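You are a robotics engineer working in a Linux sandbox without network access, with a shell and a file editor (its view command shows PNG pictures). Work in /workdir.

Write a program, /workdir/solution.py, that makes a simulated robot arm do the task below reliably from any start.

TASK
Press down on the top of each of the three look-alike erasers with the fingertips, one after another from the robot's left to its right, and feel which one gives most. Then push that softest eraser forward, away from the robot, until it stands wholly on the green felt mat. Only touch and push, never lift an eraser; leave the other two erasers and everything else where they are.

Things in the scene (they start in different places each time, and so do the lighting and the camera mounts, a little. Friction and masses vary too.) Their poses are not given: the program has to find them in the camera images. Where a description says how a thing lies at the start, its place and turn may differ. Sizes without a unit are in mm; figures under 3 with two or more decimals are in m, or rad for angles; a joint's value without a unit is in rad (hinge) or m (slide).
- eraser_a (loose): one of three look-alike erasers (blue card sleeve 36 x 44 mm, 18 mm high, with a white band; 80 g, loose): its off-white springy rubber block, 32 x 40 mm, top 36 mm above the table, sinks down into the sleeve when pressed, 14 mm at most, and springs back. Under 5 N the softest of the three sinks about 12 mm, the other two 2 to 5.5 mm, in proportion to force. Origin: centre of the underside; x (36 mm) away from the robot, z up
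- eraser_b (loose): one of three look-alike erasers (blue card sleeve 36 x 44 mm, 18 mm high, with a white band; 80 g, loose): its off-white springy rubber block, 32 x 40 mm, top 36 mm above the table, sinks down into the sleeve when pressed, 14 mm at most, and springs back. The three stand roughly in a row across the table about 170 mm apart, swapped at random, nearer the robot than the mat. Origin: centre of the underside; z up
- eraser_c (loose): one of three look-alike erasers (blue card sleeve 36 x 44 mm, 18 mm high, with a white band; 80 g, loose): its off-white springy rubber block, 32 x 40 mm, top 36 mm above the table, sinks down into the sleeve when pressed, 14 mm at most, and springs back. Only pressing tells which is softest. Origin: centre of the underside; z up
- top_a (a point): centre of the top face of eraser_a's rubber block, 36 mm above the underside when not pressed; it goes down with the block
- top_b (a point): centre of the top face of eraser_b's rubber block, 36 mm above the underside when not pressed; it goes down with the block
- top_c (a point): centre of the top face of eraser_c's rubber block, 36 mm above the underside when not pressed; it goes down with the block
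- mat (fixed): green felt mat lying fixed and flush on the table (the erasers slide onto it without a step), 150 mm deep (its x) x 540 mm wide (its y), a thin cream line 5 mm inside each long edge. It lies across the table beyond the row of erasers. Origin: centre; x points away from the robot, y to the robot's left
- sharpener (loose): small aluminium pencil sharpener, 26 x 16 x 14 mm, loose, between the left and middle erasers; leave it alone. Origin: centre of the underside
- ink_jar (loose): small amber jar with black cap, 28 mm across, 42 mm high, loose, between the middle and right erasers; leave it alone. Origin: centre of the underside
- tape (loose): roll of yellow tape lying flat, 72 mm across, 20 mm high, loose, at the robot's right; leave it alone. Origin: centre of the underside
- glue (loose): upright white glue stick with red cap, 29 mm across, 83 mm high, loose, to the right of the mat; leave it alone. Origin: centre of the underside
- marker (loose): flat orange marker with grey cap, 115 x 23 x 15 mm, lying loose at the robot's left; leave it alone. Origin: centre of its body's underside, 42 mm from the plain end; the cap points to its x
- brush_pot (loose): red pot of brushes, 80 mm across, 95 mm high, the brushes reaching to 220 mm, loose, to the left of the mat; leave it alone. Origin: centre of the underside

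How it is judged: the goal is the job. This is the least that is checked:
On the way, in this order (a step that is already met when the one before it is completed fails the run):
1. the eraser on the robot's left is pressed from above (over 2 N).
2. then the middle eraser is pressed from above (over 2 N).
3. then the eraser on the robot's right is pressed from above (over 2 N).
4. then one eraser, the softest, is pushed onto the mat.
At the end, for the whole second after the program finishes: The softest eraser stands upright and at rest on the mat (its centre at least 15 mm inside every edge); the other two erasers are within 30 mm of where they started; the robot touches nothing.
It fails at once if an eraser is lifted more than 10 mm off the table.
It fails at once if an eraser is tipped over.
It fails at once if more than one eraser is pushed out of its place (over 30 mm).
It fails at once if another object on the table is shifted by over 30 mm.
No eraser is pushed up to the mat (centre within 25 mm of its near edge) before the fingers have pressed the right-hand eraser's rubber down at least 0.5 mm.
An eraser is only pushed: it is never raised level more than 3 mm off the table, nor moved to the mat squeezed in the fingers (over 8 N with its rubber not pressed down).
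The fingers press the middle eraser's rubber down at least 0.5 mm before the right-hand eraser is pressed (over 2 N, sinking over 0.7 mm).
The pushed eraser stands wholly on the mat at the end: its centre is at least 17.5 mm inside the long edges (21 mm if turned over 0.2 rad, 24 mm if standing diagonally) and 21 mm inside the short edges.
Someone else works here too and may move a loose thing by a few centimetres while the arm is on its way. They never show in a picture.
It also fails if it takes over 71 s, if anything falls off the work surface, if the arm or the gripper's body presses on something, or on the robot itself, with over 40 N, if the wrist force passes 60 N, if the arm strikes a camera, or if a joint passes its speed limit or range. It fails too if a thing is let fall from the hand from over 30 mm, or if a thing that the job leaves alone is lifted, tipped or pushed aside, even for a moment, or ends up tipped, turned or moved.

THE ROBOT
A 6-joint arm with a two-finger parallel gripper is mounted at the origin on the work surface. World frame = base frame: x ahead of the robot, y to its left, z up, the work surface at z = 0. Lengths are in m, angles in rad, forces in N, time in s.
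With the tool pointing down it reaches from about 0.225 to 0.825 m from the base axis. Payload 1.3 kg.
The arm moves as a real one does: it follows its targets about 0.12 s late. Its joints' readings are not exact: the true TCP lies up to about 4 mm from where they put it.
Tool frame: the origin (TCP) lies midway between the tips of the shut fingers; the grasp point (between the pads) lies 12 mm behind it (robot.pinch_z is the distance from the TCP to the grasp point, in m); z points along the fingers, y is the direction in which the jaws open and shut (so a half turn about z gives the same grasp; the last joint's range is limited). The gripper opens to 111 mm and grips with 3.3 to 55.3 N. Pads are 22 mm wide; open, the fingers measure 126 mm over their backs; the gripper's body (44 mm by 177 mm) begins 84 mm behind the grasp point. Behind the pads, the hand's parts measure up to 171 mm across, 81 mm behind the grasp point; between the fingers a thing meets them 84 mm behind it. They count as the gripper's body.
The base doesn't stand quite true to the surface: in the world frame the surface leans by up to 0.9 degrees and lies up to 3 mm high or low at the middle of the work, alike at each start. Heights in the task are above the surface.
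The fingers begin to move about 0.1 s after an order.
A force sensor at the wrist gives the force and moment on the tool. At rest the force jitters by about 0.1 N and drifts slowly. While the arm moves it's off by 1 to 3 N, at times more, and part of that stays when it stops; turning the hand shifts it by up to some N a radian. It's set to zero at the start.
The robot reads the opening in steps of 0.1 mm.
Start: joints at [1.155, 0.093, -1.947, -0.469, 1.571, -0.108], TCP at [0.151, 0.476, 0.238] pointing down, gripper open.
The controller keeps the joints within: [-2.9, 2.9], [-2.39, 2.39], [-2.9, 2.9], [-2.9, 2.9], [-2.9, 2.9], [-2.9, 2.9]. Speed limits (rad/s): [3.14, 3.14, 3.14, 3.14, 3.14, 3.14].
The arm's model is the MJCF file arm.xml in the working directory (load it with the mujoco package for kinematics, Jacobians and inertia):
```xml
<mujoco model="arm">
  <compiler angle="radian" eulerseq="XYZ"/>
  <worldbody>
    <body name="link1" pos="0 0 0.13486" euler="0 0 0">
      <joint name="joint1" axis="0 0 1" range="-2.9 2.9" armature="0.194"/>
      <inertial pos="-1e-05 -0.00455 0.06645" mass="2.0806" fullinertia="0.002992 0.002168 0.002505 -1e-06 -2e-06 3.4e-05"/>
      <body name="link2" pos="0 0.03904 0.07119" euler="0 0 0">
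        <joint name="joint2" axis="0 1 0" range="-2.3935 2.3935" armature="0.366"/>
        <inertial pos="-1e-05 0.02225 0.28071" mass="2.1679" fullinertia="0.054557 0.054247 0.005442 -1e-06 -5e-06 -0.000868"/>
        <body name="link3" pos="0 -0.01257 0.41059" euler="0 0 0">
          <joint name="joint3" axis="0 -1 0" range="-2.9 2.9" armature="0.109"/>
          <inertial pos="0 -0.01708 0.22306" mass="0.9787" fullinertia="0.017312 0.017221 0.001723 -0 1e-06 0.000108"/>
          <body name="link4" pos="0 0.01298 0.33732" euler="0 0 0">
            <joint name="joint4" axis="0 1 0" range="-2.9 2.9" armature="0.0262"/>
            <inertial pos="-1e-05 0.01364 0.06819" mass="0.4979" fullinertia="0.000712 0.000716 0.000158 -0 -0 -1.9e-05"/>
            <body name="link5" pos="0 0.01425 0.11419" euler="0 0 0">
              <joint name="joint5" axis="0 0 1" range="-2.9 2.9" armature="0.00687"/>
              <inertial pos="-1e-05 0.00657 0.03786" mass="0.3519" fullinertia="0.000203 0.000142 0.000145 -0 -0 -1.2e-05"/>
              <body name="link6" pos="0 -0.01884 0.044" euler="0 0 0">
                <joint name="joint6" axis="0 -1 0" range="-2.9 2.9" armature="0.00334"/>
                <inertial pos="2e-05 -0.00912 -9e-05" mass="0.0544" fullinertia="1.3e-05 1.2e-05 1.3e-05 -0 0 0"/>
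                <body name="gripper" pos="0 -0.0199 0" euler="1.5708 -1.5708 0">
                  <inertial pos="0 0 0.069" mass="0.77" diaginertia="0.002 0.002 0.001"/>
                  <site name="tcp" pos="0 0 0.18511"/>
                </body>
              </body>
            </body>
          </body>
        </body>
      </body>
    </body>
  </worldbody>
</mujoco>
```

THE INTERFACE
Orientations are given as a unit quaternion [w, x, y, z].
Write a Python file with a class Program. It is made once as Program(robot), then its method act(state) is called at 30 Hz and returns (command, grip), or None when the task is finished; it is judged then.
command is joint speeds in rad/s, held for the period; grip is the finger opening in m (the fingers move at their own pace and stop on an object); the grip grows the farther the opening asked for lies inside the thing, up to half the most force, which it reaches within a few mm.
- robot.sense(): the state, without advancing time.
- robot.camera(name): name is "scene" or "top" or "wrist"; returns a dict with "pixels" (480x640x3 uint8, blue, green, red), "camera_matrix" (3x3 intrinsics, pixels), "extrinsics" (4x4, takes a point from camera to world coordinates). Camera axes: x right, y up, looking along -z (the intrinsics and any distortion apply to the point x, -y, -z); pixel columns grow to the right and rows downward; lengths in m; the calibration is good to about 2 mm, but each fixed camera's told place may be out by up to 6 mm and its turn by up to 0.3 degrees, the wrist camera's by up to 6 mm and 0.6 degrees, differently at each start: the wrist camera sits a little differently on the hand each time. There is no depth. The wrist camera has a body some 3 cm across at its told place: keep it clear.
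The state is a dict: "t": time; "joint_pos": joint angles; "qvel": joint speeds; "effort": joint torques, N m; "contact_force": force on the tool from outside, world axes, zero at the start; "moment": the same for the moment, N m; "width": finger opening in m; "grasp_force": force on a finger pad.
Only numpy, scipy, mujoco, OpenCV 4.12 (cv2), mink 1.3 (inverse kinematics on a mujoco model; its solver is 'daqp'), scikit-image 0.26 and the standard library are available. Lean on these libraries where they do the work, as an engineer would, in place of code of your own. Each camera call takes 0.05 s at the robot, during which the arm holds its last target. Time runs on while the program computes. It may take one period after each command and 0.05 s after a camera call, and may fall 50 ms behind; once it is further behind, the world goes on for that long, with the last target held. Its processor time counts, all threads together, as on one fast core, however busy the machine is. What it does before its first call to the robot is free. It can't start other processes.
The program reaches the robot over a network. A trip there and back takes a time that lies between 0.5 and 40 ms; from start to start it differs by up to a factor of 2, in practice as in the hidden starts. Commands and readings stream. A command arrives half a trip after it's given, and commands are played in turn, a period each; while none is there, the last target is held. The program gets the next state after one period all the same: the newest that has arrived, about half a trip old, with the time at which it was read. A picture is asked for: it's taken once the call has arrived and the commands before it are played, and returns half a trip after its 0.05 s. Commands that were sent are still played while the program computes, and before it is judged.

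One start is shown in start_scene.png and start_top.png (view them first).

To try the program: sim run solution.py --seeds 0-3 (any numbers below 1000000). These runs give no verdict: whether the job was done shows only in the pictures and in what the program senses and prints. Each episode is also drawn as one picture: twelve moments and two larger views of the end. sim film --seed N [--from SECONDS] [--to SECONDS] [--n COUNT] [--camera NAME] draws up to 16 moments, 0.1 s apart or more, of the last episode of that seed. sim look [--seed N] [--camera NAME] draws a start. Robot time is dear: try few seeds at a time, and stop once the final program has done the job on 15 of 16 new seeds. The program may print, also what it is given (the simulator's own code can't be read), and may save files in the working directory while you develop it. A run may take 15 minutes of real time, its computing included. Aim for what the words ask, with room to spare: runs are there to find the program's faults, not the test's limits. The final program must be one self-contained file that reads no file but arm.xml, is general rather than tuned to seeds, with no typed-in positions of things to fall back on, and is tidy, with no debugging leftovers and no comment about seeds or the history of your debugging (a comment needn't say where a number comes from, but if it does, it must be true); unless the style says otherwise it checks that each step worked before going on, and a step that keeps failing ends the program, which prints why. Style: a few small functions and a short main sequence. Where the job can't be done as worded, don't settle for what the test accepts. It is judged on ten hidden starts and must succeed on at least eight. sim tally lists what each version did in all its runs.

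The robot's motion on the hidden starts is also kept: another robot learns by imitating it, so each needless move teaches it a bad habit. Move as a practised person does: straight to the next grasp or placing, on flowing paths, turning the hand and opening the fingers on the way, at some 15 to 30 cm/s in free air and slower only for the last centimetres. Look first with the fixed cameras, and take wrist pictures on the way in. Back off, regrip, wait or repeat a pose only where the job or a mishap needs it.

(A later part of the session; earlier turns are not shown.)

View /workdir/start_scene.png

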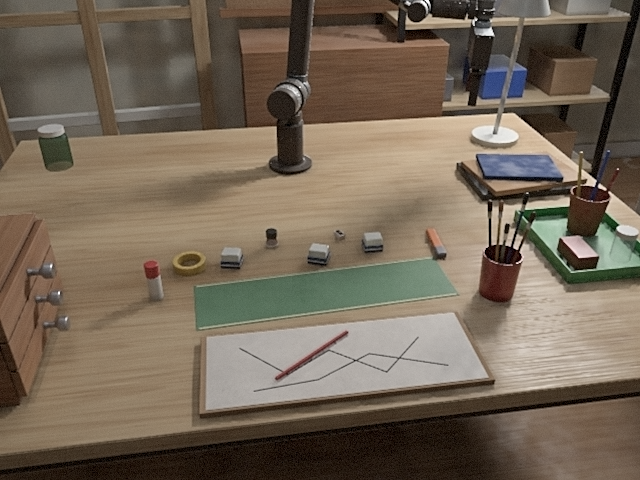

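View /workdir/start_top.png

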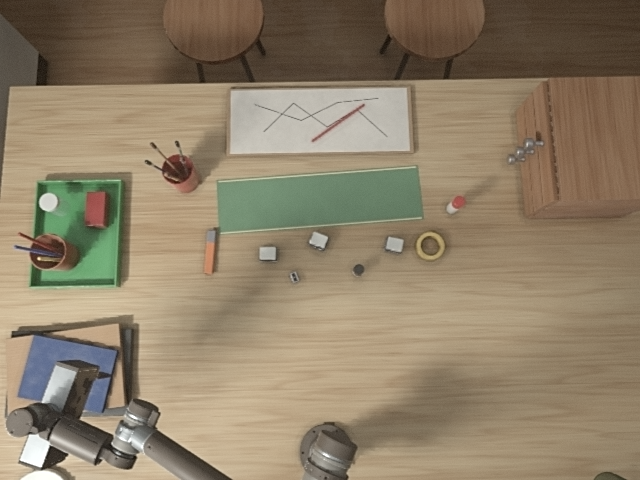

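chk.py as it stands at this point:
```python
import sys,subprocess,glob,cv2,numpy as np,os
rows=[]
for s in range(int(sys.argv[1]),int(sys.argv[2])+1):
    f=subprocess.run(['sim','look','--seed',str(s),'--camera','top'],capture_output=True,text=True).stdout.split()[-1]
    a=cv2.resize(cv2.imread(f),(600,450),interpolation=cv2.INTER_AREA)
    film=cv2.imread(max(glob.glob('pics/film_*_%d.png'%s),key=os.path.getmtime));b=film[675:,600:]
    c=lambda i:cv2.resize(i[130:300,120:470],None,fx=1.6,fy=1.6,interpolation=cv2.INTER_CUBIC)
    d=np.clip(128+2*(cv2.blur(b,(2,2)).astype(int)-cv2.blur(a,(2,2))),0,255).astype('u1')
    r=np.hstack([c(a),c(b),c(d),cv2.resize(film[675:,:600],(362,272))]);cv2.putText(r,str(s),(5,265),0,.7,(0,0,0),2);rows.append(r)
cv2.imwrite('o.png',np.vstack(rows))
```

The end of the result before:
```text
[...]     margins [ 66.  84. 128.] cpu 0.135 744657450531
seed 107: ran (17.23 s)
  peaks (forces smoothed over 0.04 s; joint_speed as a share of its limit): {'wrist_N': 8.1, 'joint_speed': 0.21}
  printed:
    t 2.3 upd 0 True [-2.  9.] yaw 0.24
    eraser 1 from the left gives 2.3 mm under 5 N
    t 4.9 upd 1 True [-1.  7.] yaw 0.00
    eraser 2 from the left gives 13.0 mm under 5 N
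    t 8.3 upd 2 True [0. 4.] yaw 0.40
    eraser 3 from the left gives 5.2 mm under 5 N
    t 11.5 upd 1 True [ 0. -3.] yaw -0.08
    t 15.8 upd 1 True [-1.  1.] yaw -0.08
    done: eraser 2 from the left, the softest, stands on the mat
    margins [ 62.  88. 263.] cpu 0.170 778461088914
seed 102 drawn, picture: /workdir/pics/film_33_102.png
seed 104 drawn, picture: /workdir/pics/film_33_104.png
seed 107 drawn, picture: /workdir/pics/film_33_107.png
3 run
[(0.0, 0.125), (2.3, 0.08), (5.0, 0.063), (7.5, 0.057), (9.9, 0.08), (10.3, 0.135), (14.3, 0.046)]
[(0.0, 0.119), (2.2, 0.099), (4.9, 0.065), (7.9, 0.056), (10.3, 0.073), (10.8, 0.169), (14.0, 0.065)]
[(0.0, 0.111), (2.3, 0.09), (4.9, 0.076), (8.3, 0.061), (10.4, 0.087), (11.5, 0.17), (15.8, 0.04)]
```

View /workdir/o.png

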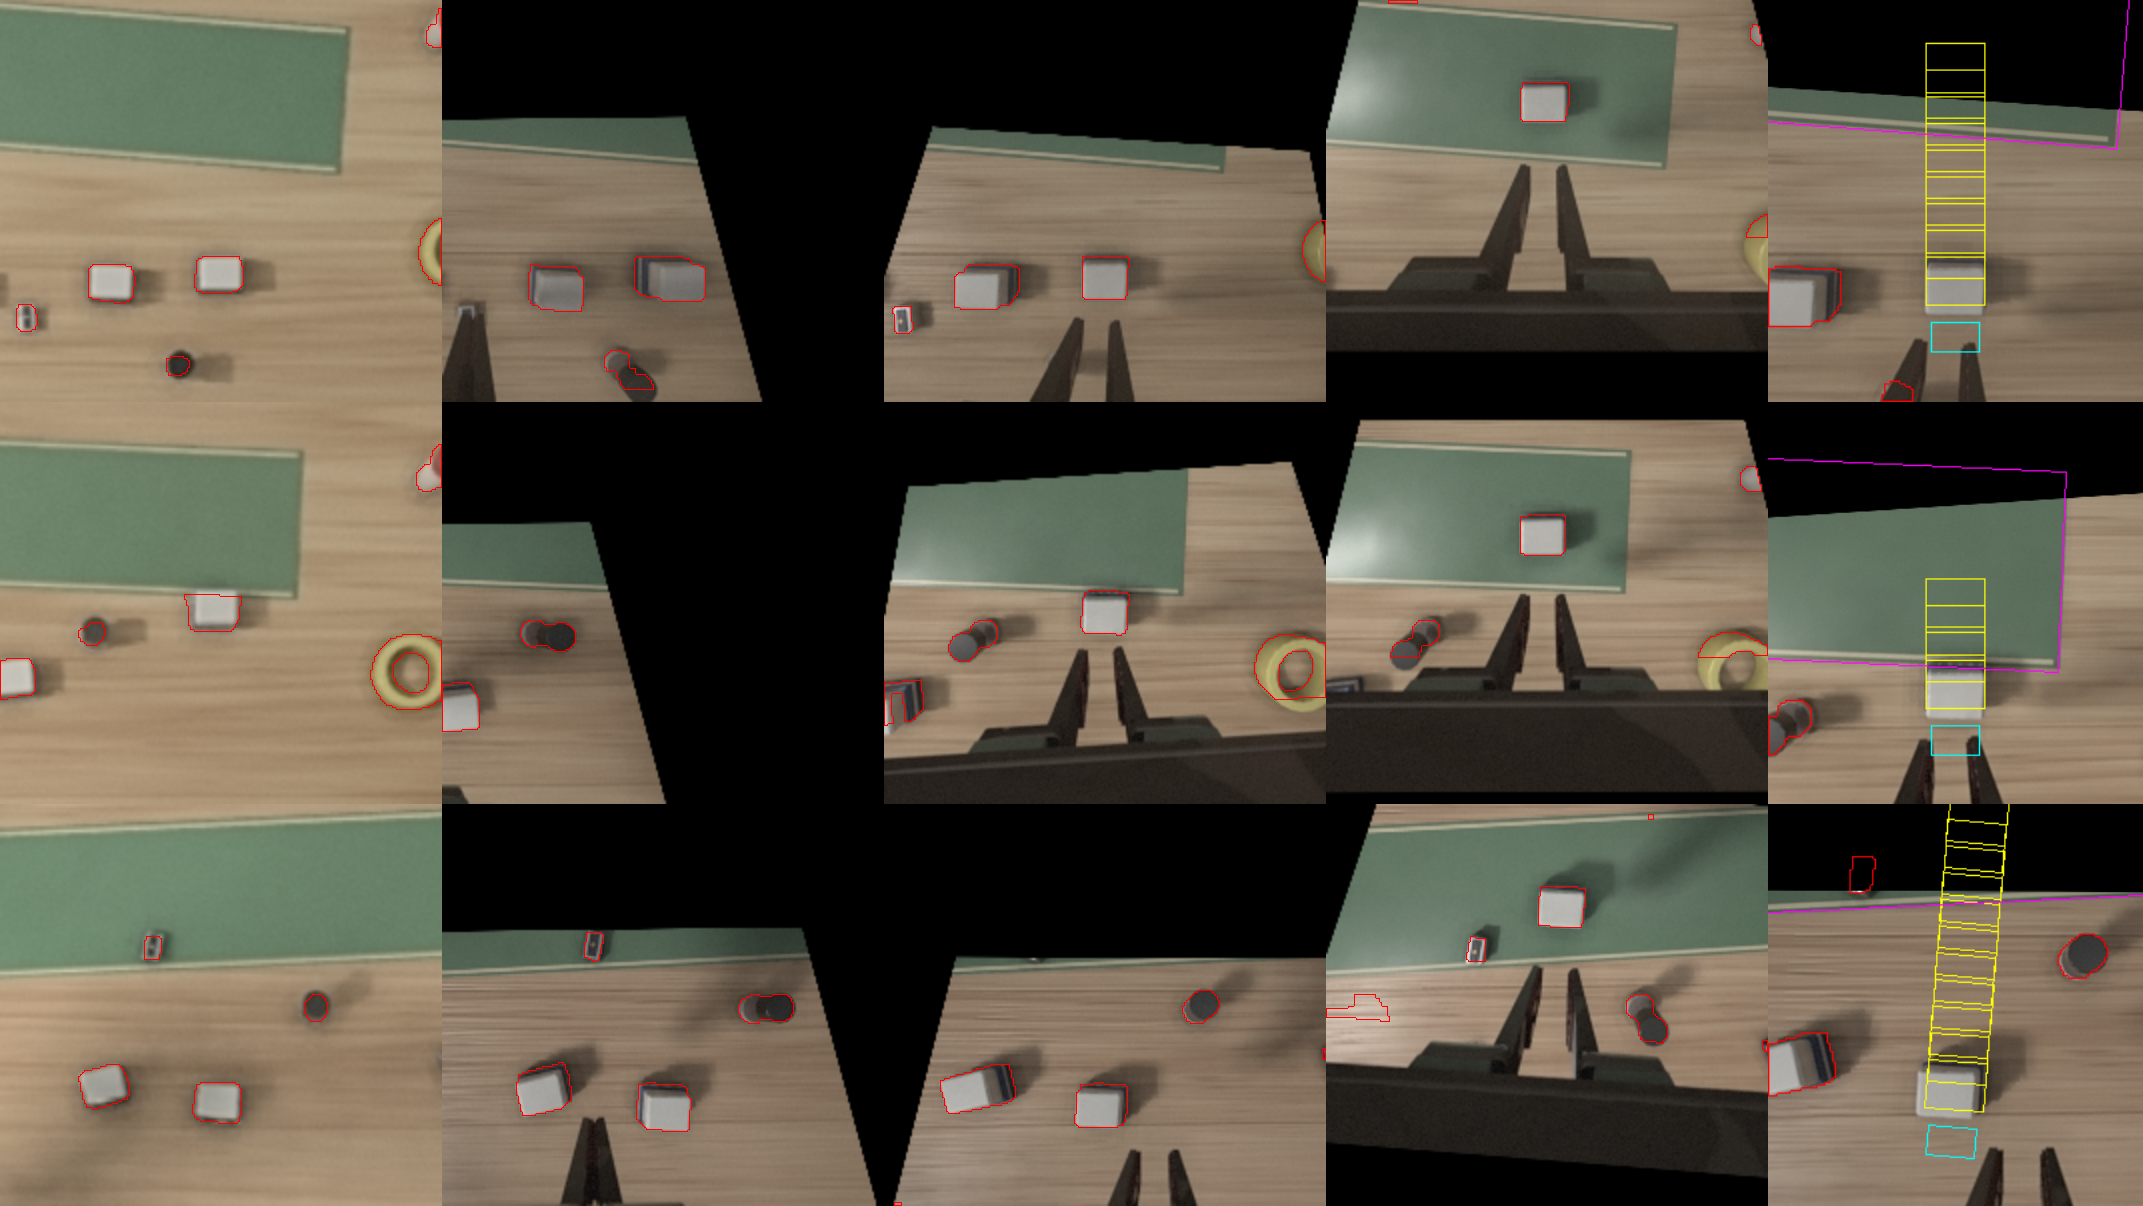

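```bash
cd /workdir; awk 'length>100' solution.py; sim run solution.py --seeds 200-207 | grep -v drawn; python chk.py 200 207
```

View /workdir/o.png

```text
seed 200: ran (17.53 s, 0.07 s of it while the program computed)
  peaks (forces smoothed over 0.04 s; joint_speed as a share of its limit): {'wrist_N': 6.89, 'joint_speed': 0.28}
  printed:
    eraser 1 from the left gives 14.3 mm under 5 N
    eraser 2 from the left gives 2.8 mm under 5 N
    eraser 3 from the left gives 5.3 mm under 5 N
    done: eraser 1 from the left, the softest, stands on the mat
seed 201: ran (16.82 s)
  peaks (forces smoothed over 0.04 s; joint_speed as a share of its limit): {'wrist_N': 7.65, 'joint_speed': 0.26}
  printed:
    eraser 1 from the left gives 2.7 mm under 5 N
    eraser 2 from the left gives 5.4 mm under 5 N
    eraser 3 from the left gives 12.6 mm under 5 N
    done: eraser 3 from the left, the softest, stands on the mat
seed 202: ran (16.76 s, 0.07 s of it while the program computed)
  peaks (forces smoothed over 0.04 s; joint_speed as a share of its limit): {'wrist_N': 7.84, 'joint_speed': 0.23}
  printed:
    eraser 1 from the left gives 14.3 mm under 5 N
    eraser 2 from the left gives 2.7 mm under 5 N
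    eraser 3 from the left gives 4.9 mm under 5 N
    done: eraser 1 from the left, the softest, stands on the mat
seed 203: ran (17.19 s)
  peaks (forces smoothed over 0.04 s; joint_speed as a share of its limit): {'wrist_N': 6.88, 'joint_speed': 0.27}; upsets: ['eraser_a was moved 23 mm at 6.0 s']
  printed:
    eraser 1 from the left gives 12.6 mm under 5 N
    eraser 2 from the left gives 5.3 mm under 5 N
    eraser 3 from the left gives 3.0 mm under 5 N
    done: eraser 1 from the left, the softest, stands on the mat
seed 204: ran (16.89 s)
  peaks (forces smoothed over 0.04 s; joint_speed as a share of its limit): {'wrist_N': 7.7, 'joint_speed': 0.28}
  printed:
    eraser 1 from the left gives 3.0 mm under 5 N
    eraser 2 from the left gives 4.6 mm under 5 N
    eraser 3 from the left gives 11.9 mm under 5 N
    done: eraser 3 from the left, the softest, stands on the mat
seed 205: ran (16.39 s)
  peaks (forces smoothed over 0.04 s; joint_speed as a share of its limit): {'wrist_N': 7.4, 'joint_speed': 0.24}; upsets: ['eraser_a was moved 21 mm at 1.9 s']
  printed:
    eraser 1 from the left gives 3.0 mm under 5 N
    eraser 2 from the left gives 5.3 mm under 5 N
    eraser 3 from the left gives 14.2 mm under 5 N
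    done: eraser 3 from the left, the softest, stands on the mat
seed 206: ran (16.86 s)
  peaks (forces smoothed over 0.04 s; joint_speed as a share of its limit): {'wrist_N': 6.93, 'joint_speed': 0.2}; upsets: ['eraser_a was moved 22 mm at 2.2 s']
  printed:
    eraser 1 from the left gives 3.0 mm under 5 N
    eraser 2 from the left gives 12.8 mm under 5 N
    eraser 3 from the left gives 5.5 mm under 5 N
    done: eraser 2 from the left, the softest, stands on the mat
seed 207: ran (16.76 s)
  peaks (forces smoothed over 0.04 s; joint_speed as a share of its limit): {'wrist_N': 7.15, 'joint_speed': 0.26}; upsets: ['eraser_a was moved 16 mm at 1.7 s']
  printed:
    eraser 1 from the left gives 2.5 mm under 5 N
    eraser 2 from the left gives 5.7 mm under 5 N
    eraser 3 from the left gives 12.8 mm under 5 N
    done: eraser 3 from the left, the softest, stands on the mat
8 run
```

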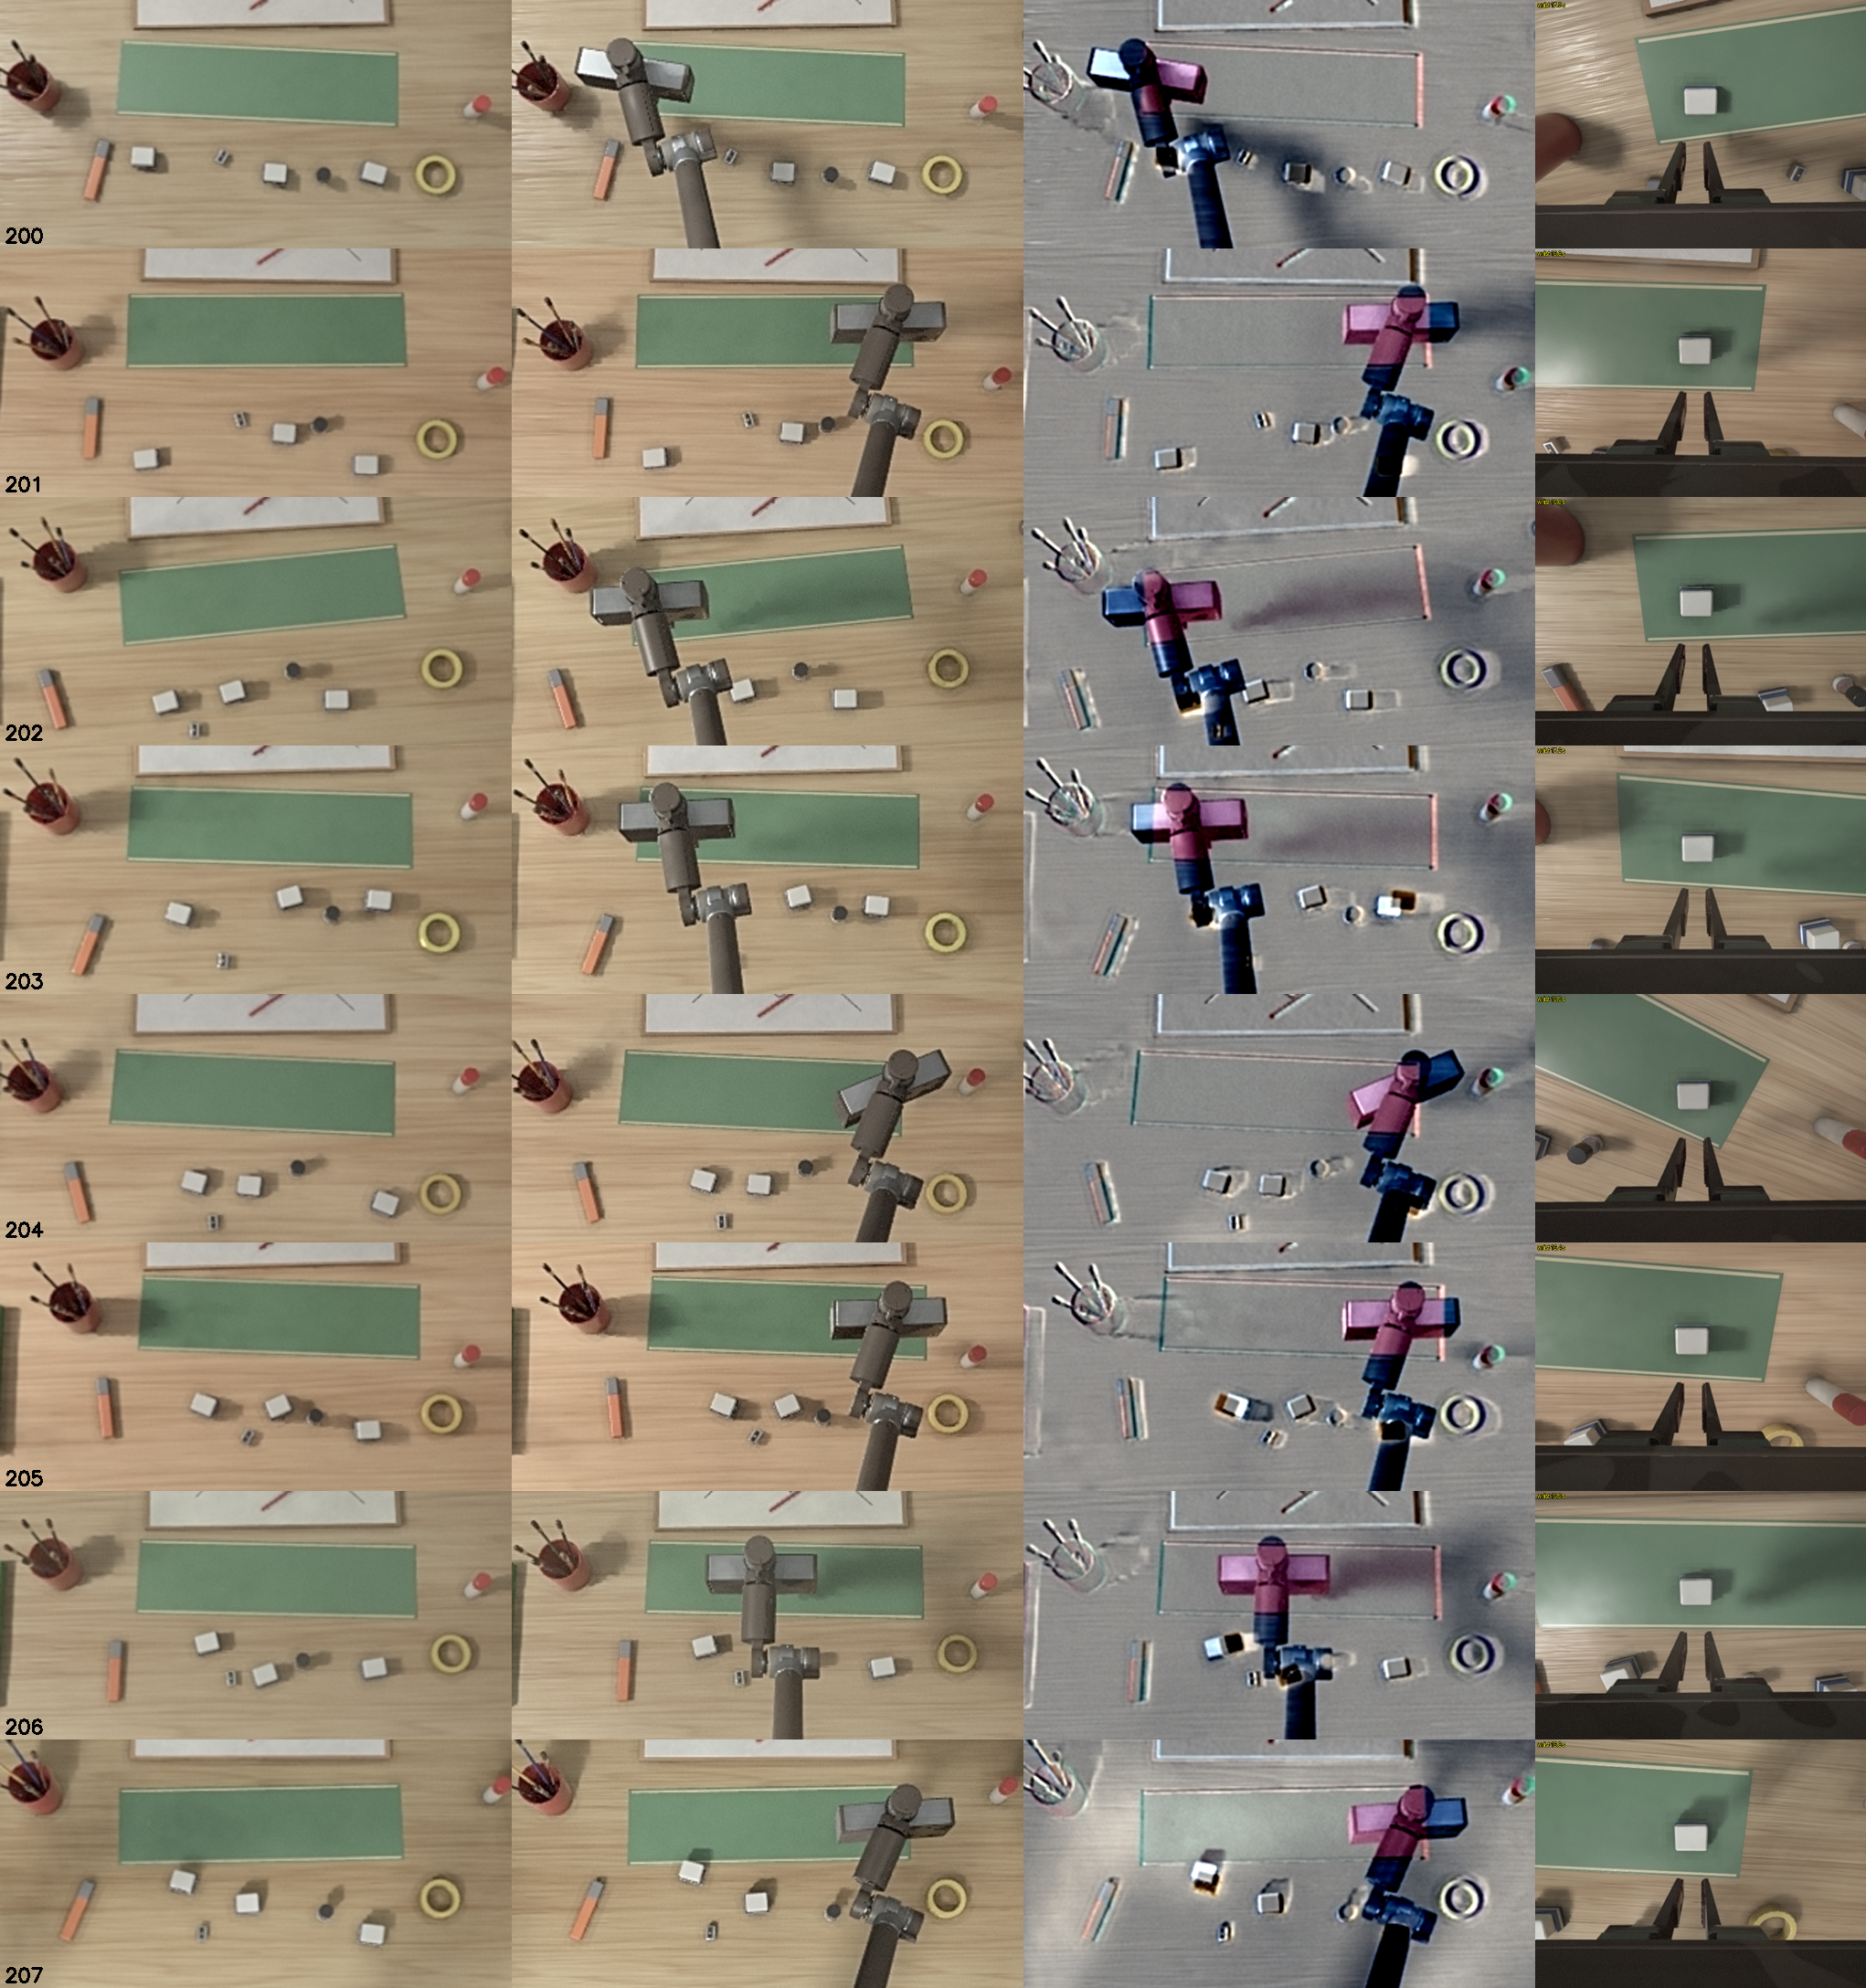

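```bash
cd /workdir; sim film --seed 206 --from 2.0 --to 4.2 --n 12 --camera wrist; sim run solution.py --seeds 208-215 | grep -v drawn; python chk.py 208 215; cp pics/part_*_206.png s.png
```

View /workdir/s.png

View /workdir/o.png

```text
picture: /workdir/pics/part_1_206.png
seed 208: ran (16.22 s)
  peaks (forces smoothed over 0.04 s; joint_speed as a share of its limit): {'wrist_N': 7.15, 'joint_speed': 0.21}
  printed:
    eraser 1 from the left gives 4.7 mm under 5 N
    eraser 2 from the left gives 11.9 mm under 5 N
    eraser 3 from the left gives 3.1 mm under 5 N
    done: eraser 2 from the left, the softest, stands on the mat
seed 209: ran (16.59 s, 0.1 s of it while the program computed)
  peaks (forces smoothed over 0.04 s; joint_speed as a share of its limit): {'wrist_N': 7.85, 'joint_speed': 0.22}
  printed:
    eraser 1 from the left gives 2.6 mm under 5 N
    eraser 2 from the left gives 12.9 mm under 5 N
    eraser 3 from the left gives 4.9 mm under 5 N
    done: eraser 2 from the left, the softest, stands on the mat
seed 210: ran (16.39 s)
  peaks (forces smoothed over 0.04 s; joint_speed as a share of its limit): {'wrist_N': 7.19, 'joint_speed': 0.28}; upsets: ['eraser_a was moved 23 mm at 5.6 s']
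  printed:
    eraser 1 from the left gives 5.5 mm under 5 N
    eraser 2 from the left gives 13.3 mm under 5 N
    eraser 3 from the left gives 2.9 mm under 5 N
    done: eraser 2 from the left, the softest, stands on the mat
seed 211: ran (16.79 s)
  peaks (forces smoothed over 0.04 s; joint_speed as a share of its limit): {'wrist_N': 7.51, 'joint_speed': 0.26}; upsets: ['eraser_a was moved 22 mm at 1.7 s']
  printed:
    eraser 1 from the left gives 2.8 mm under 5 N
    eraser 2 from the left gives 5.4 mm under 5 N
    eraser 3 from the left gives 12.6 mm under 5 N
    done: eraser 3 from the left, the softest, stands on the mat
seed 212: ran (15.96 s)
  peaks (forces smoothed over 0.04 s; joint_speed as a share of its limit): {'wrist_N': 7.32, 'joint_speed': 0.27}
  printed:
    eraser 1 from the left gives 5.4 mm under 5 N
    eraser 2 from the left gives 2.7 mm under 5 N
    eraser 3 from the left gives 12.6 mm under 5 N
    done: eraser 3 from the left, the softest, stands on the mat
seed 213: ran (16.69 s)
  peaks (forces smoothed over 0.04 s; joint_speed as a share of its limit): {'wrist_N': 6.77, 'joint_speed': 0.26}
  printed:
    eraser 1 from the left gives 11.9 mm under 5 N
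    eraser 2 from the left gives 5.0 mm under 5 N
    eraser 3 from the left gives 2.9 mm under 5 N
    done: eraser 1 from the left, the softest, stands on the mat
seed 214: ran (15.89 s)
  peaks (forces smoothed over 0.04 s; joint_speed as a share of its limit): {'wrist_N': 7.84, 'joint_speed': 0.25}; upsets: ['eraser_a was moved 24 mm at 1.5 s']
  printed:
    eraser 1 from the left gives 2.7 mm under 5 N
    eraser 2 from the left gives 5.0 mm under 5 N
    eraser 3 from the left gives 13.4 mm under 5 N
    done: eraser 3 from the left, the softest, stands on the mat
seed 215: ran (16.45 s, 0.06 s of it while the program computed)
  peaks (forces smoothed over 0.04 s; joint_speed as a share of its limit): {'wrist_N': 7.44, 'joint_speed': 0.19}; upsets: ['eraser_a was moved 25 mm at 5.1 s']
  printed:
    eraser 1 from the left gives 5.6 mm under 5 N
    eraser 2 from the left gives 13.3 mm under 5 N
    eraser 3 from the left gives 2.9 mm under 5 N
    done: eraser 2 from the left, the softest, stands on the mat
8 run
```

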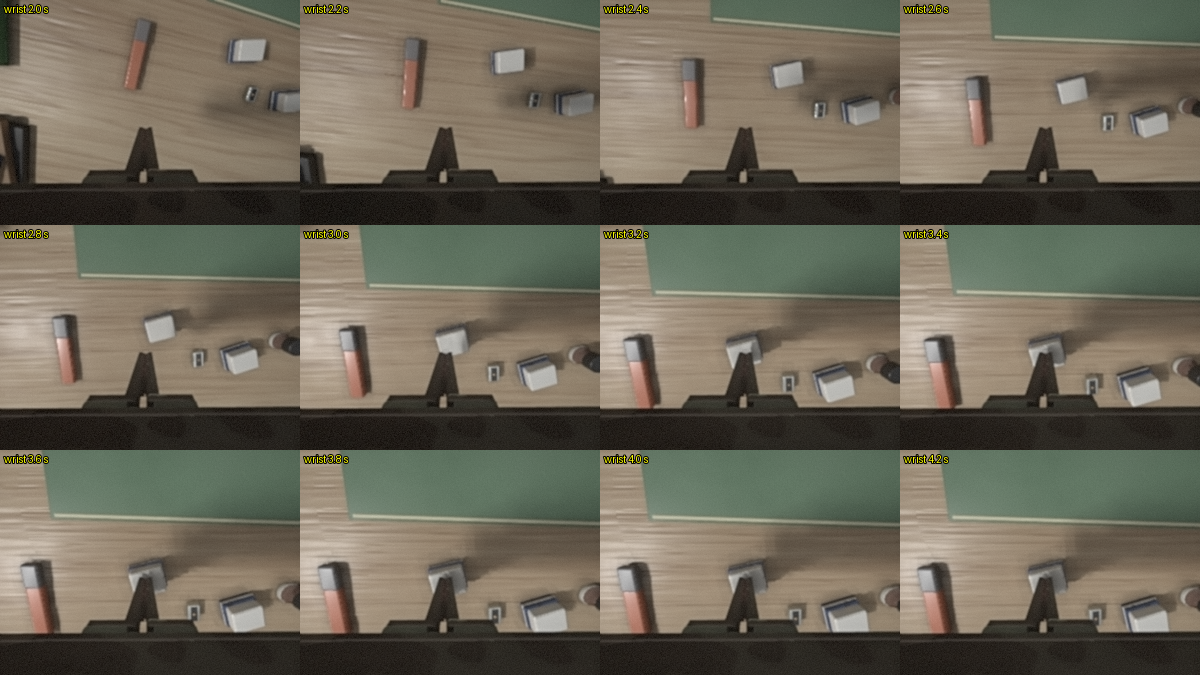

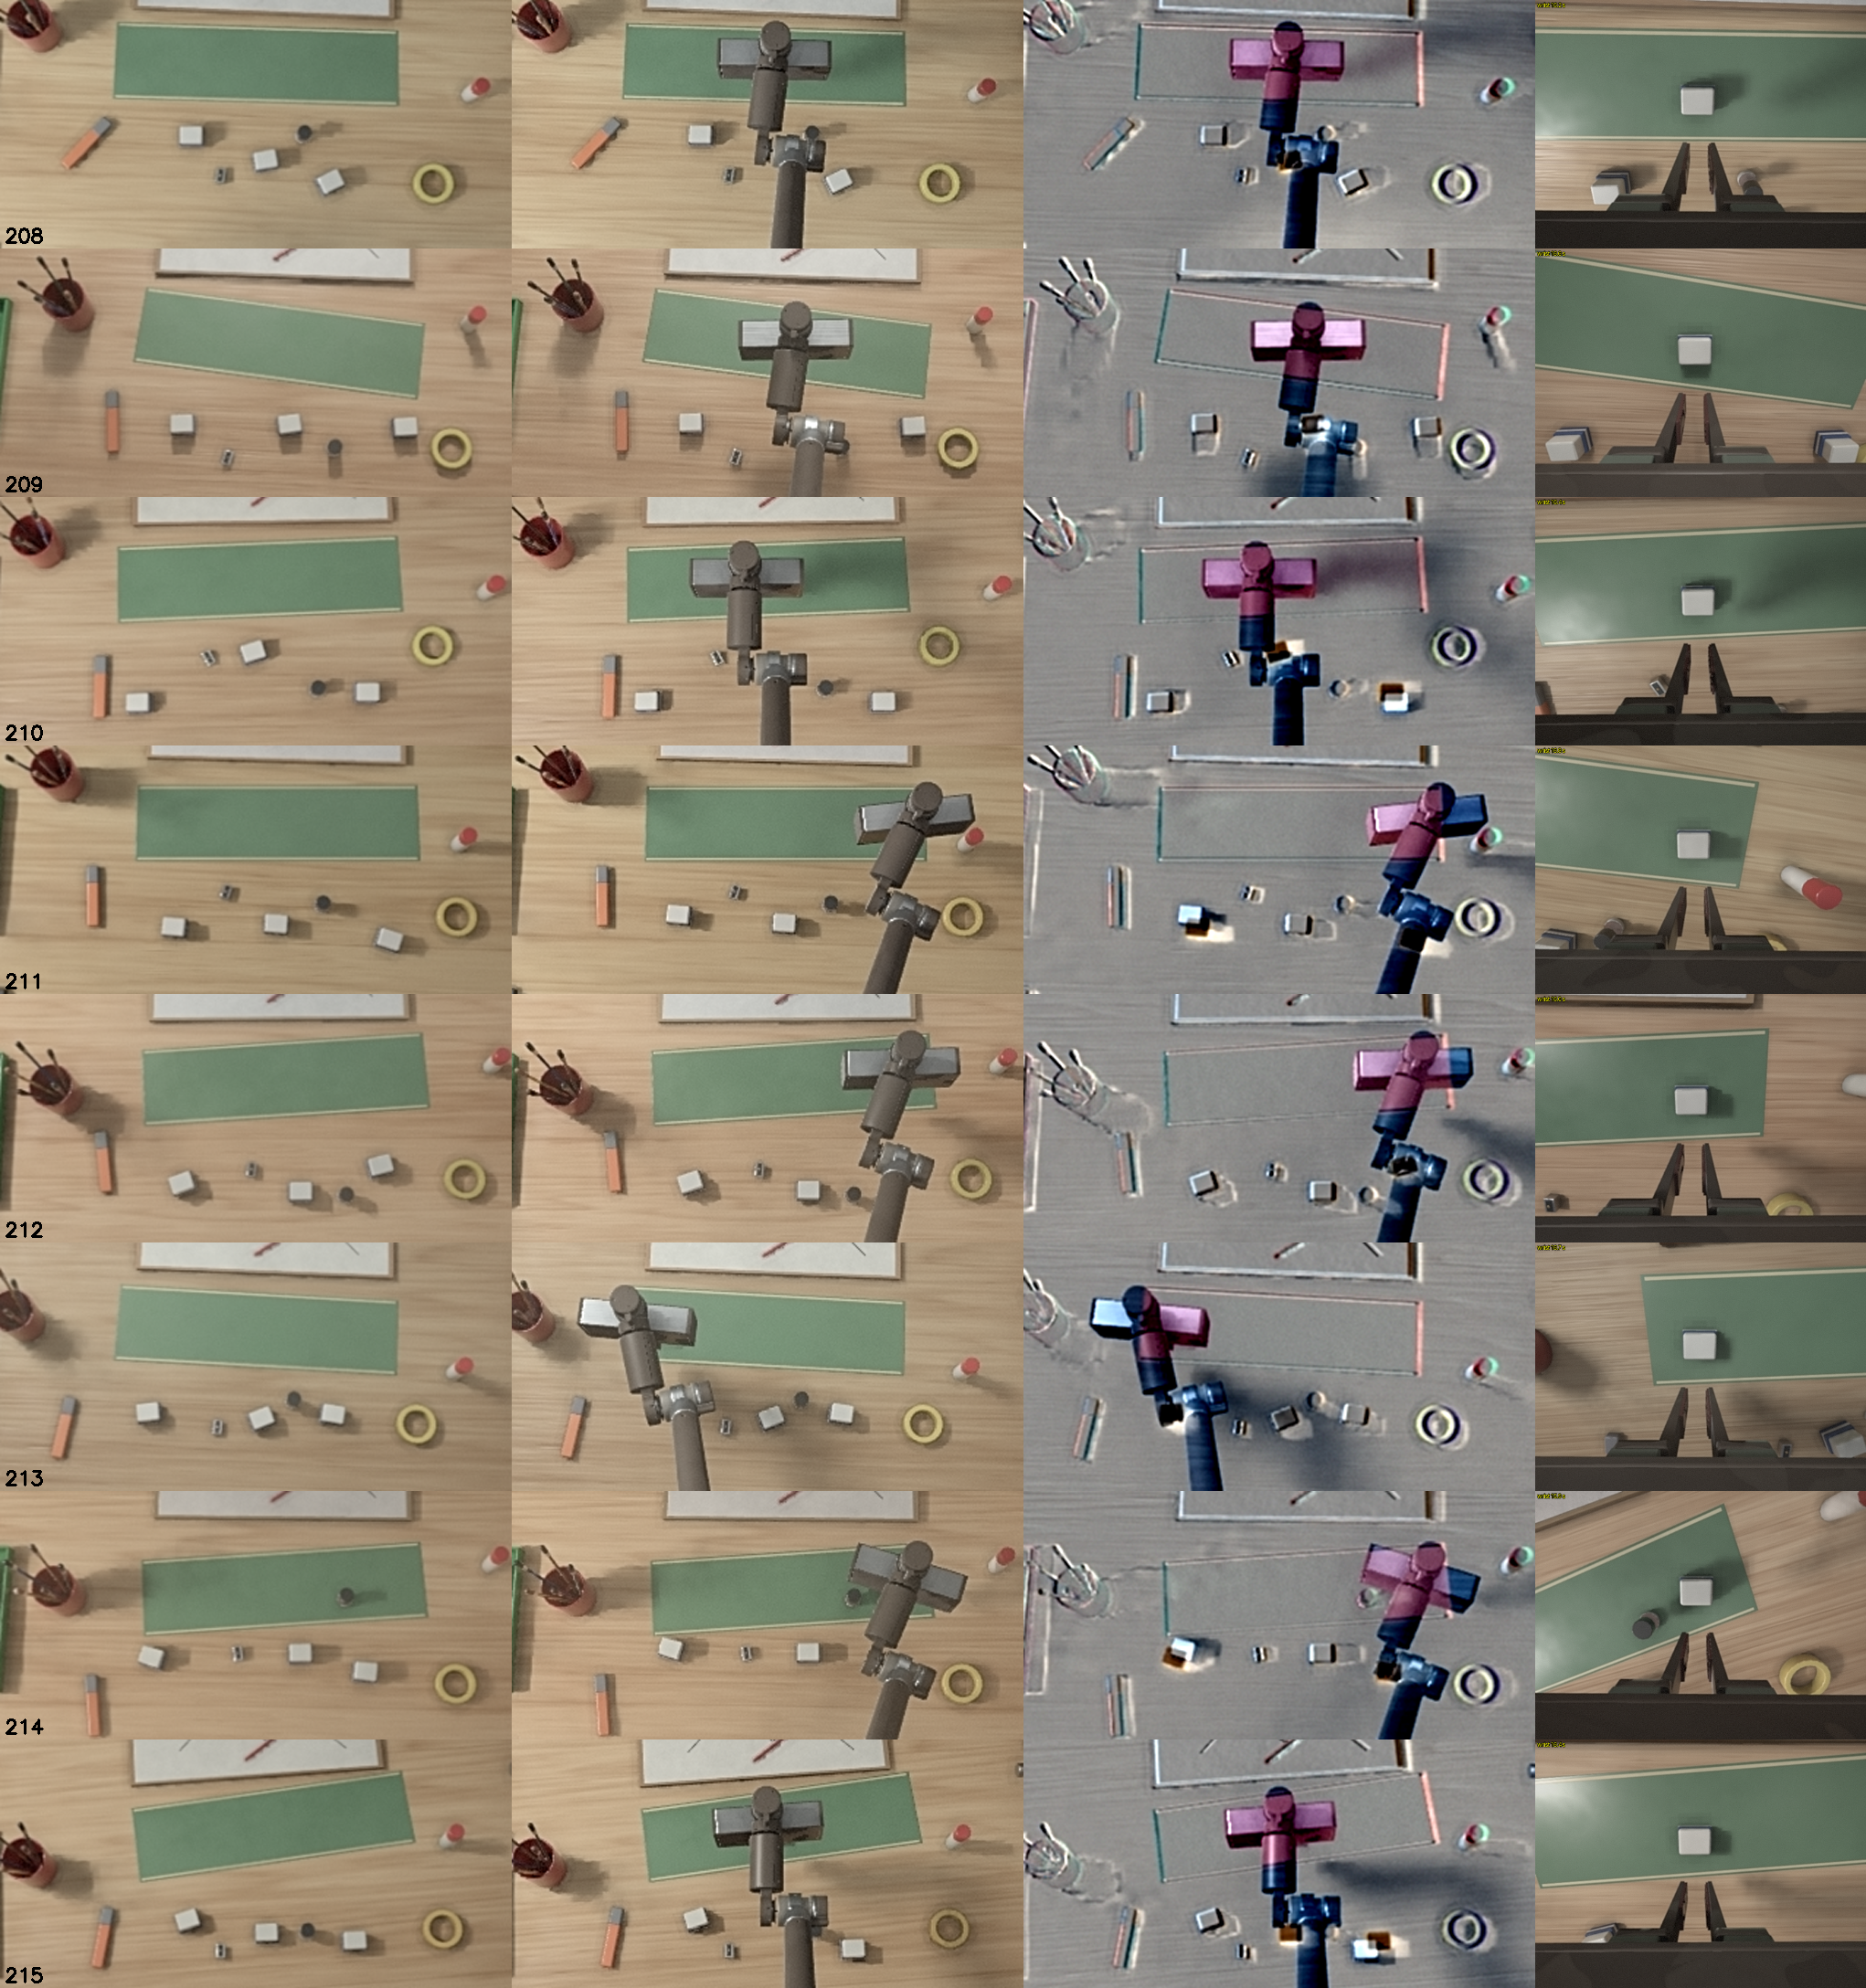

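```bash
cd /workdir; mkdir -p dev; mv an.py cap.py chk.py dev.py exp1.py faults.py forced.py fr.py jt.py off.py pl.py pp.py tail.py v.py v2.py o.png s.png data dev/; rm -rf __pycache__; sim tally solution.py; sed -n '84,240p;525,580p' solution.py; ls
```

```text
version 1, cap.py: 8 runs, on seeds 0-7; peak wrist force 0 N, highest fall 0 mm, largest shift of a thing to be left alone 0 mm
version 2, exp1.py: 2 runs, on seeds 0-1; peak wrist force 8 N, highest fall 0 mm, largest shift of a thing to be left alone 0 mm
version 3, dev.py: 3 runs, on seeds 0-2; peak wrist force 10 N, highest fall 0 mm, largest shift of a thing to be left alone 0 mm
version 4, dev.py: 5 runs, on seeds 3,11,15,17,24; peak wrist force 8 N, highest fall 0 mm, largest shift of a thing to be left alone 0 mm
version 5, forced.py: 3 runs, on seeds 11,15,17; peak wrist force 8 N, highest fall 0 mm, largest shift of a thing to be left alone 0 mm
version 6, faults.py: 1 runs, on seeds 4; peak wrist force 20 N, highest fall 0 mm, largest shift of a thing to be left alone 0 mm
version 7, solution.py: 8 runs, on seeds 100-107; peak wrist force 8 N, highest fall 0 mm, largest shift of a thing to be left alone 0 mm
version 8, dev.py: 3 runs, on seeds 102,104,107; peak wrist force 8 N, highest fall 0 mm, largest shift of a thing to be left alone 0 mm
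version 9, solution.py as it stands: 16 runs, on seeds 200-215; peak wrist force 8 N, highest fall 0 mm, largest shift of a thing to be left alone 0 mm
    return cv2.fillConvexPoly(np.zeros(shape, np.uint8), hull, 255, cv2.LINE_8, 4) > 0


# ---------------------------------------------------------------- vision

def project(view, points):
    pose = view["extrinsics"]
    rays = (points - pose[:3, 3]) @ (pose[:3, :3] * [1, -1, -1] @ view["camera_matrix"].T)
    return (rays[..., :2] / rays[..., 2:]).astype(np.float32)


def tints(view, cells, z):
    """Maps, on the plane at height z, of how much bluer, greener and lighter than wood it looks.

    They are logarithms of ratios, so shadows hardly touch the first two; zero outside the picture.
    """
    def logs(pixels):
        b, g, r = cv2.split(np.log(pixels.astype(np.float32) + 4))
        return np.array([b - r, g - r - 0.4 * (b - r), g])

    sample = logs(view["pixels"][::8, ::8])
    brown = (sample[0] < -0.18) & (np.abs(sample[1]) < 0.1) & (sample[2] > np.log(70))
    wood = np.median(sample[:, brown], axis=1)
    pixels = cv2.remap(cv2.blur(view["pixels"], (3, 3)), project(view, at_height(cells, z)),
                       None, cv2.INTER_LINEAR)
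    return (logs(pixels) - wood[:, None, None]) * pixels.any(axis=2)


def eraser_points(pose):
    """Corners of an eraser's sleeve and of its top."""
    sleeve, rubber = to_world(pose, CORNERS * SLEEVE_HALF), to_world(pose, CORNERS * RUBBER_HALF)
    return np.vstack([at_height(sleeve, 0), at_height(sleeve, SLEEVE_Z), at_height(rubber, TOP_Z)])


def match_eraser(view, cells, yaws, blur=0.012):
    """How well an eraser's outline fits (1 at best), for each yaw and cell."""
    cell = cells[1, 0, 0] - cells[0, 0, 0]
    centre, eye = cells.mean(axis=(0, 1)), view["extrinsics"][:3, 3]
    reach = round((0.034 + 2 * blur) / cell)
    padded = grid(centre, cells[-1, -1] - centre + reach * cell, cell)
    blue, green, light = tints(view, padded, TOP_Z)
    grey = np.clip(np.minimum(blue / 0.24, (0.15 - green) / 0.08), 0, 1).astype(np.float32)
    kernels = []
    for yaw in yaws:
        rays = eraser_points(np.r_[centre, yaw]) - eye
        outline = (eye + rays * (TOP_Z - eye[2]) / rays[:, 2:])[:, :2] - centre
        shape = fill_hull((2 * reach + 1,) * 2, outline[:, ::-1] / cell + reach).astype(np.float32)
        kernel = shape - cv2.GaussianBlur(shape, (0, 0), blur / cell)
        kernels.append(kernel[::-1, ::-1] / (kernel * shape).sum())
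    bright = np.clip((light[reach:-reach, reach:-reach] + 0.55) / 0.4, 0, 1)
    return bright * fftconvolve(grey[None], kernels, "valid", axes=(1, 2))


def refine_eraser(view, guess):
    """Pose of the eraser a few mm from guess, or None if what stands there is not one."""
    cells, yaws = grid(guess, (0.008, 0.008), 0.001), np.linspace(-0.8, 0.8, 21)
    scores = match_eraser(view, cells, yaws, blur=0.004)
    yaw, row, col = np.unravel_index(scores.argmax(), scores.shape)
    return np.r_[cells[row, col], yaws[yaw]] if scores.max() > 0.4 else None


def locate_eraser(view, guess, others):
    """Pose of the eraser that was last known at guess, or None if it is not to be seen."""
    cells = grid(guess[:2], (0.08, 0.08))
    scores = match_eraser(view, cells, [0])[0]
    scores -= 2 * np.linalg.norm(cells - guess[:2], axis=2)
    for other in others:
        scores[np.linalg.norm(cells - other[:2], axis=2) < 0.035] = -1
    return refine_eraser(view, cells.reshape(-1, 2)[scores.argmax()])


def find_mat(view):
    """Pose of the green patch that has the mat's size."""
    cells = grid((0.55, 0), (0.33, 0.48), 2 * CELL)
    blue, green, _ = tints(view, cells, 0)
    felt = cv2.morphologyEx(np.uint8((green > 0.06) & (blue > 0.05)), cv2.MORPH_CLOSE, None)
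    for contour in cv2.findContours(felt, cv2.RETR_EXTERNAL, cv2.CHAIN_APPROX_SIMPLE)[0]:
        centre, size, angle = cv2.minAreaRect(np.float32(cells[contour[:, 0, 1], contour[:, 0, 0]]))
        if np.allclose(sorted(size), 2 * MAT_HALF, atol=0.025):
            return np.r_[centre, np.radians((angle + 45) % 90 - 45)]
    raise Failure("the mat is not to be seen")


def find_erasers(view, mat):
    """Poses of the three erasers on the near side of the mat, from left to right."""
    cells = grid(mat[:2] - [0.19, 0], (0.15, 0.32))
    scores = match_eraser(view, cells, [0])[0]
    scores[mat_margins(mat, cells)[0] > 0] = -1
    erasers = []
    for _ in range(3):
        peak = cells.reshape(-1, 2)[scores.argmax()]
        if scores.max() < 0.3:
            raise Failure(f"only {len(erasers)} of the three erasers can be seen")
        scores[np.linalg.norm(cells - peak, axis=2) < 0.04] = -1
        erasers.append(np.r_[peak, 0])
    return np.array(sorted(erasers, key=lambda pose: -pose[1]))


def find_brush_pot(view, mat):
    """Centre of the reddest pot-sized patch to the left of the mat."""
    cells = grid(mat[:2] + [0, MAT_HALF[1] + 0.12], (0.17, 0.15), 2 * CELL)
    red = cv2.blur(np.clip(-tints(view, cells, 0.07)[1], 0, 0.12), (19, 19),
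                   borderType=cv2.BORDER_CONSTANT)
    return cells[red > 0.9 * red.max()].mean(axis=0)


def calibrate_wrist(view, tool, opening):
    """The wrist camera's pose on the hand, shifted so that the open fingertips line up."""
    mount = np.linalg.inv(tool) @ view["extrinsics"]
    tips = np.array([[0.0095, side * (opening / 2 + 0.0055), 0] for side in (-1, 1)])
    grey = cv2.blur(cv2.cvtColor(view["pixels"], cv2.COLOR_BGR2GRAY), (3, 3))
    errors = []
    for expected in project(dict(view, extrinsics=mount), tips):
        left, top = np.int32(expected) - 30
        patch = grey[top:top + 60, left:left + 60]
        labels = cv2.connectedComponents(np.uint8(patch < 0.7 * np.percentile(patch, 70)))[1]
        rows, cols = np.nonzero(labels == np.bincount(labels[labels > 0], minlength=1).argmax())
        errors.append([left + cols[rows < rows.min() + 3].mean(), top + rows.min()] - expected)
    if np.linalg.norm(errors[0] - errors[1]) > 15 or np.abs(errors).max() > 25:
        print("the fingertips are unclear in the wrist picture; using the camera's told place")
        return mount
    depth = (mount[:3, 3] - tips.mean(axis=0)) @ mount[:3, 2]
    shift = np.mean(errors, axis=0) * depth / view["camera_matrix"][0, 0]
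    mount[:3, 3] += mount[:3, :2] @ (shift * [-1, 1])
    return mount


def things(view, mat, cells):
    """Mask of the cells where something stands on the wood or on the mat."""
    blue, green, light = tints(view, cells, 0.007)
    felt = cv2.dilate(np.uint8((green > 0.11) & (blue > 0.05)), None, iterations=3) > 0
    on_wood = ((blue > 0.12 + 0.08 * np.minimum(light, 0)) | (np.abs(green) > 0.06)) & ~felt
    # Glare takes the green out of the felt too, but only in broad, bright patches.
    paler, darker = (cv2.morphologyEx(np.float32(tint), cv2.MORPH_BLACKHAT, np.ones((23, 23)))
                     for tint in (green, light))
    on_felt = (blue > 0.18) & (green < 0.11) & ((paler > 0.08) | (darker > 0.4))
    return np.where(np.min(mat_margins(mat, cells), axis=0) > 0, on_felt, on_wood)


def free_space(sightings, mat, cells):
    """Map of the distance to the nearest thing other than the sighted eraser.

    Sightings are (picture, the eraser's outline in it); each cell takes the last that shows it.
    """
    blocked = np.zeros(cells.shape[:2], np.uint8)
    for view, outline in sightings:
        pixels = project(view, at_height(cells, 0.007))
        masks = np.dstack([view["hand"], fill_hull(view["hand"].shape, outline)])
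        masks = cv2.dilate(np.uint8(masks), np.ones((11, 11), np.uint8))
        shown, other = cv2.split(cv2.remap(1 - masks, pixels, None, cv2.INTER_NEAREST))
        blocked = np.where(shown, things(view, mat, cells) & other, blocked)
    blocked = cv2.morphologyEx(blocked, cv2.MORPH_CLOSE, np.ones((5, 5), np.uint8))
    blocked = cv2.morphologyEx(blocked, cv2.MORPH_OPEN, None)
    return CELL * (cv2.distanceTransform(1 - blocked, cv2.DIST_L2, 5).clip(0, 50) - 0.5)


# ---------------------------------------------------------------- push planning
        print("the fingers bumped into something")
        yield from arm.glide(arm.pose[:2] - 0.01 * unit(arm.pose[3]), LOOK_Z, arm.pose[3])
    return clear


def push_onto_mat(arm, scene, index, table_z):
    """Push one eraser until a wrist picture shows it wholly on the mat."""
    for _ in range(TRIES):
        yield from arm.rise()
        arm.opening = PUSH_OPENING
        lane = plan_push(scene, index)
        goal = scene.erasers[index] if lane is None else lane[0]
        yield from sight(arm, scene, index, goal, 0.035)
        lane = plan_push(scene, index)
        if lane is None:
            print("no clear lane to the mat")
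            continue
        if (yield from push(arm, lane, table_z + PUSH_Z)):
            scene.erasers[index, :2] = lane[-1, :2] + BEHIND * unit(lane[-1, 2])
        if not scene.update(index, arm.look()):
            yield from search(arm, scene, index)
        if scene.on_mat(index):
            return
        print("the eraser is not on the mat yet")
    raise Failure("the softest eraser could not be pushed onto the mat")


def job(arm):
    try:
        arm.calibrate()
        scene = Scene(arm.robot.camera("top"))
        softest, table_z = yield from find_softest(arm, scene)
        scene.align_top()
        yield from push_onto_mat(arm, scene, softest, table_z)
        print(f"done: eraser {softest + 1} from the left, the softest, stands on the mat")
    except Failure as failure:
        print(f"stopped: {failure}")
        yield from arm.glide(arm.pose[:2], max(arm.pose[2], LOOK_Z), arm.pose[3])


class Program:
    def __init__(self, robot):
        self.arm = Arm(robot)
        self.commands = job(self.arm)

    def act(self, state):
        self.arm.sense(state)
        return next(self.commands, None)
arm.xml
dev
pics
solution.py
start_scene.png
start_top.png
```

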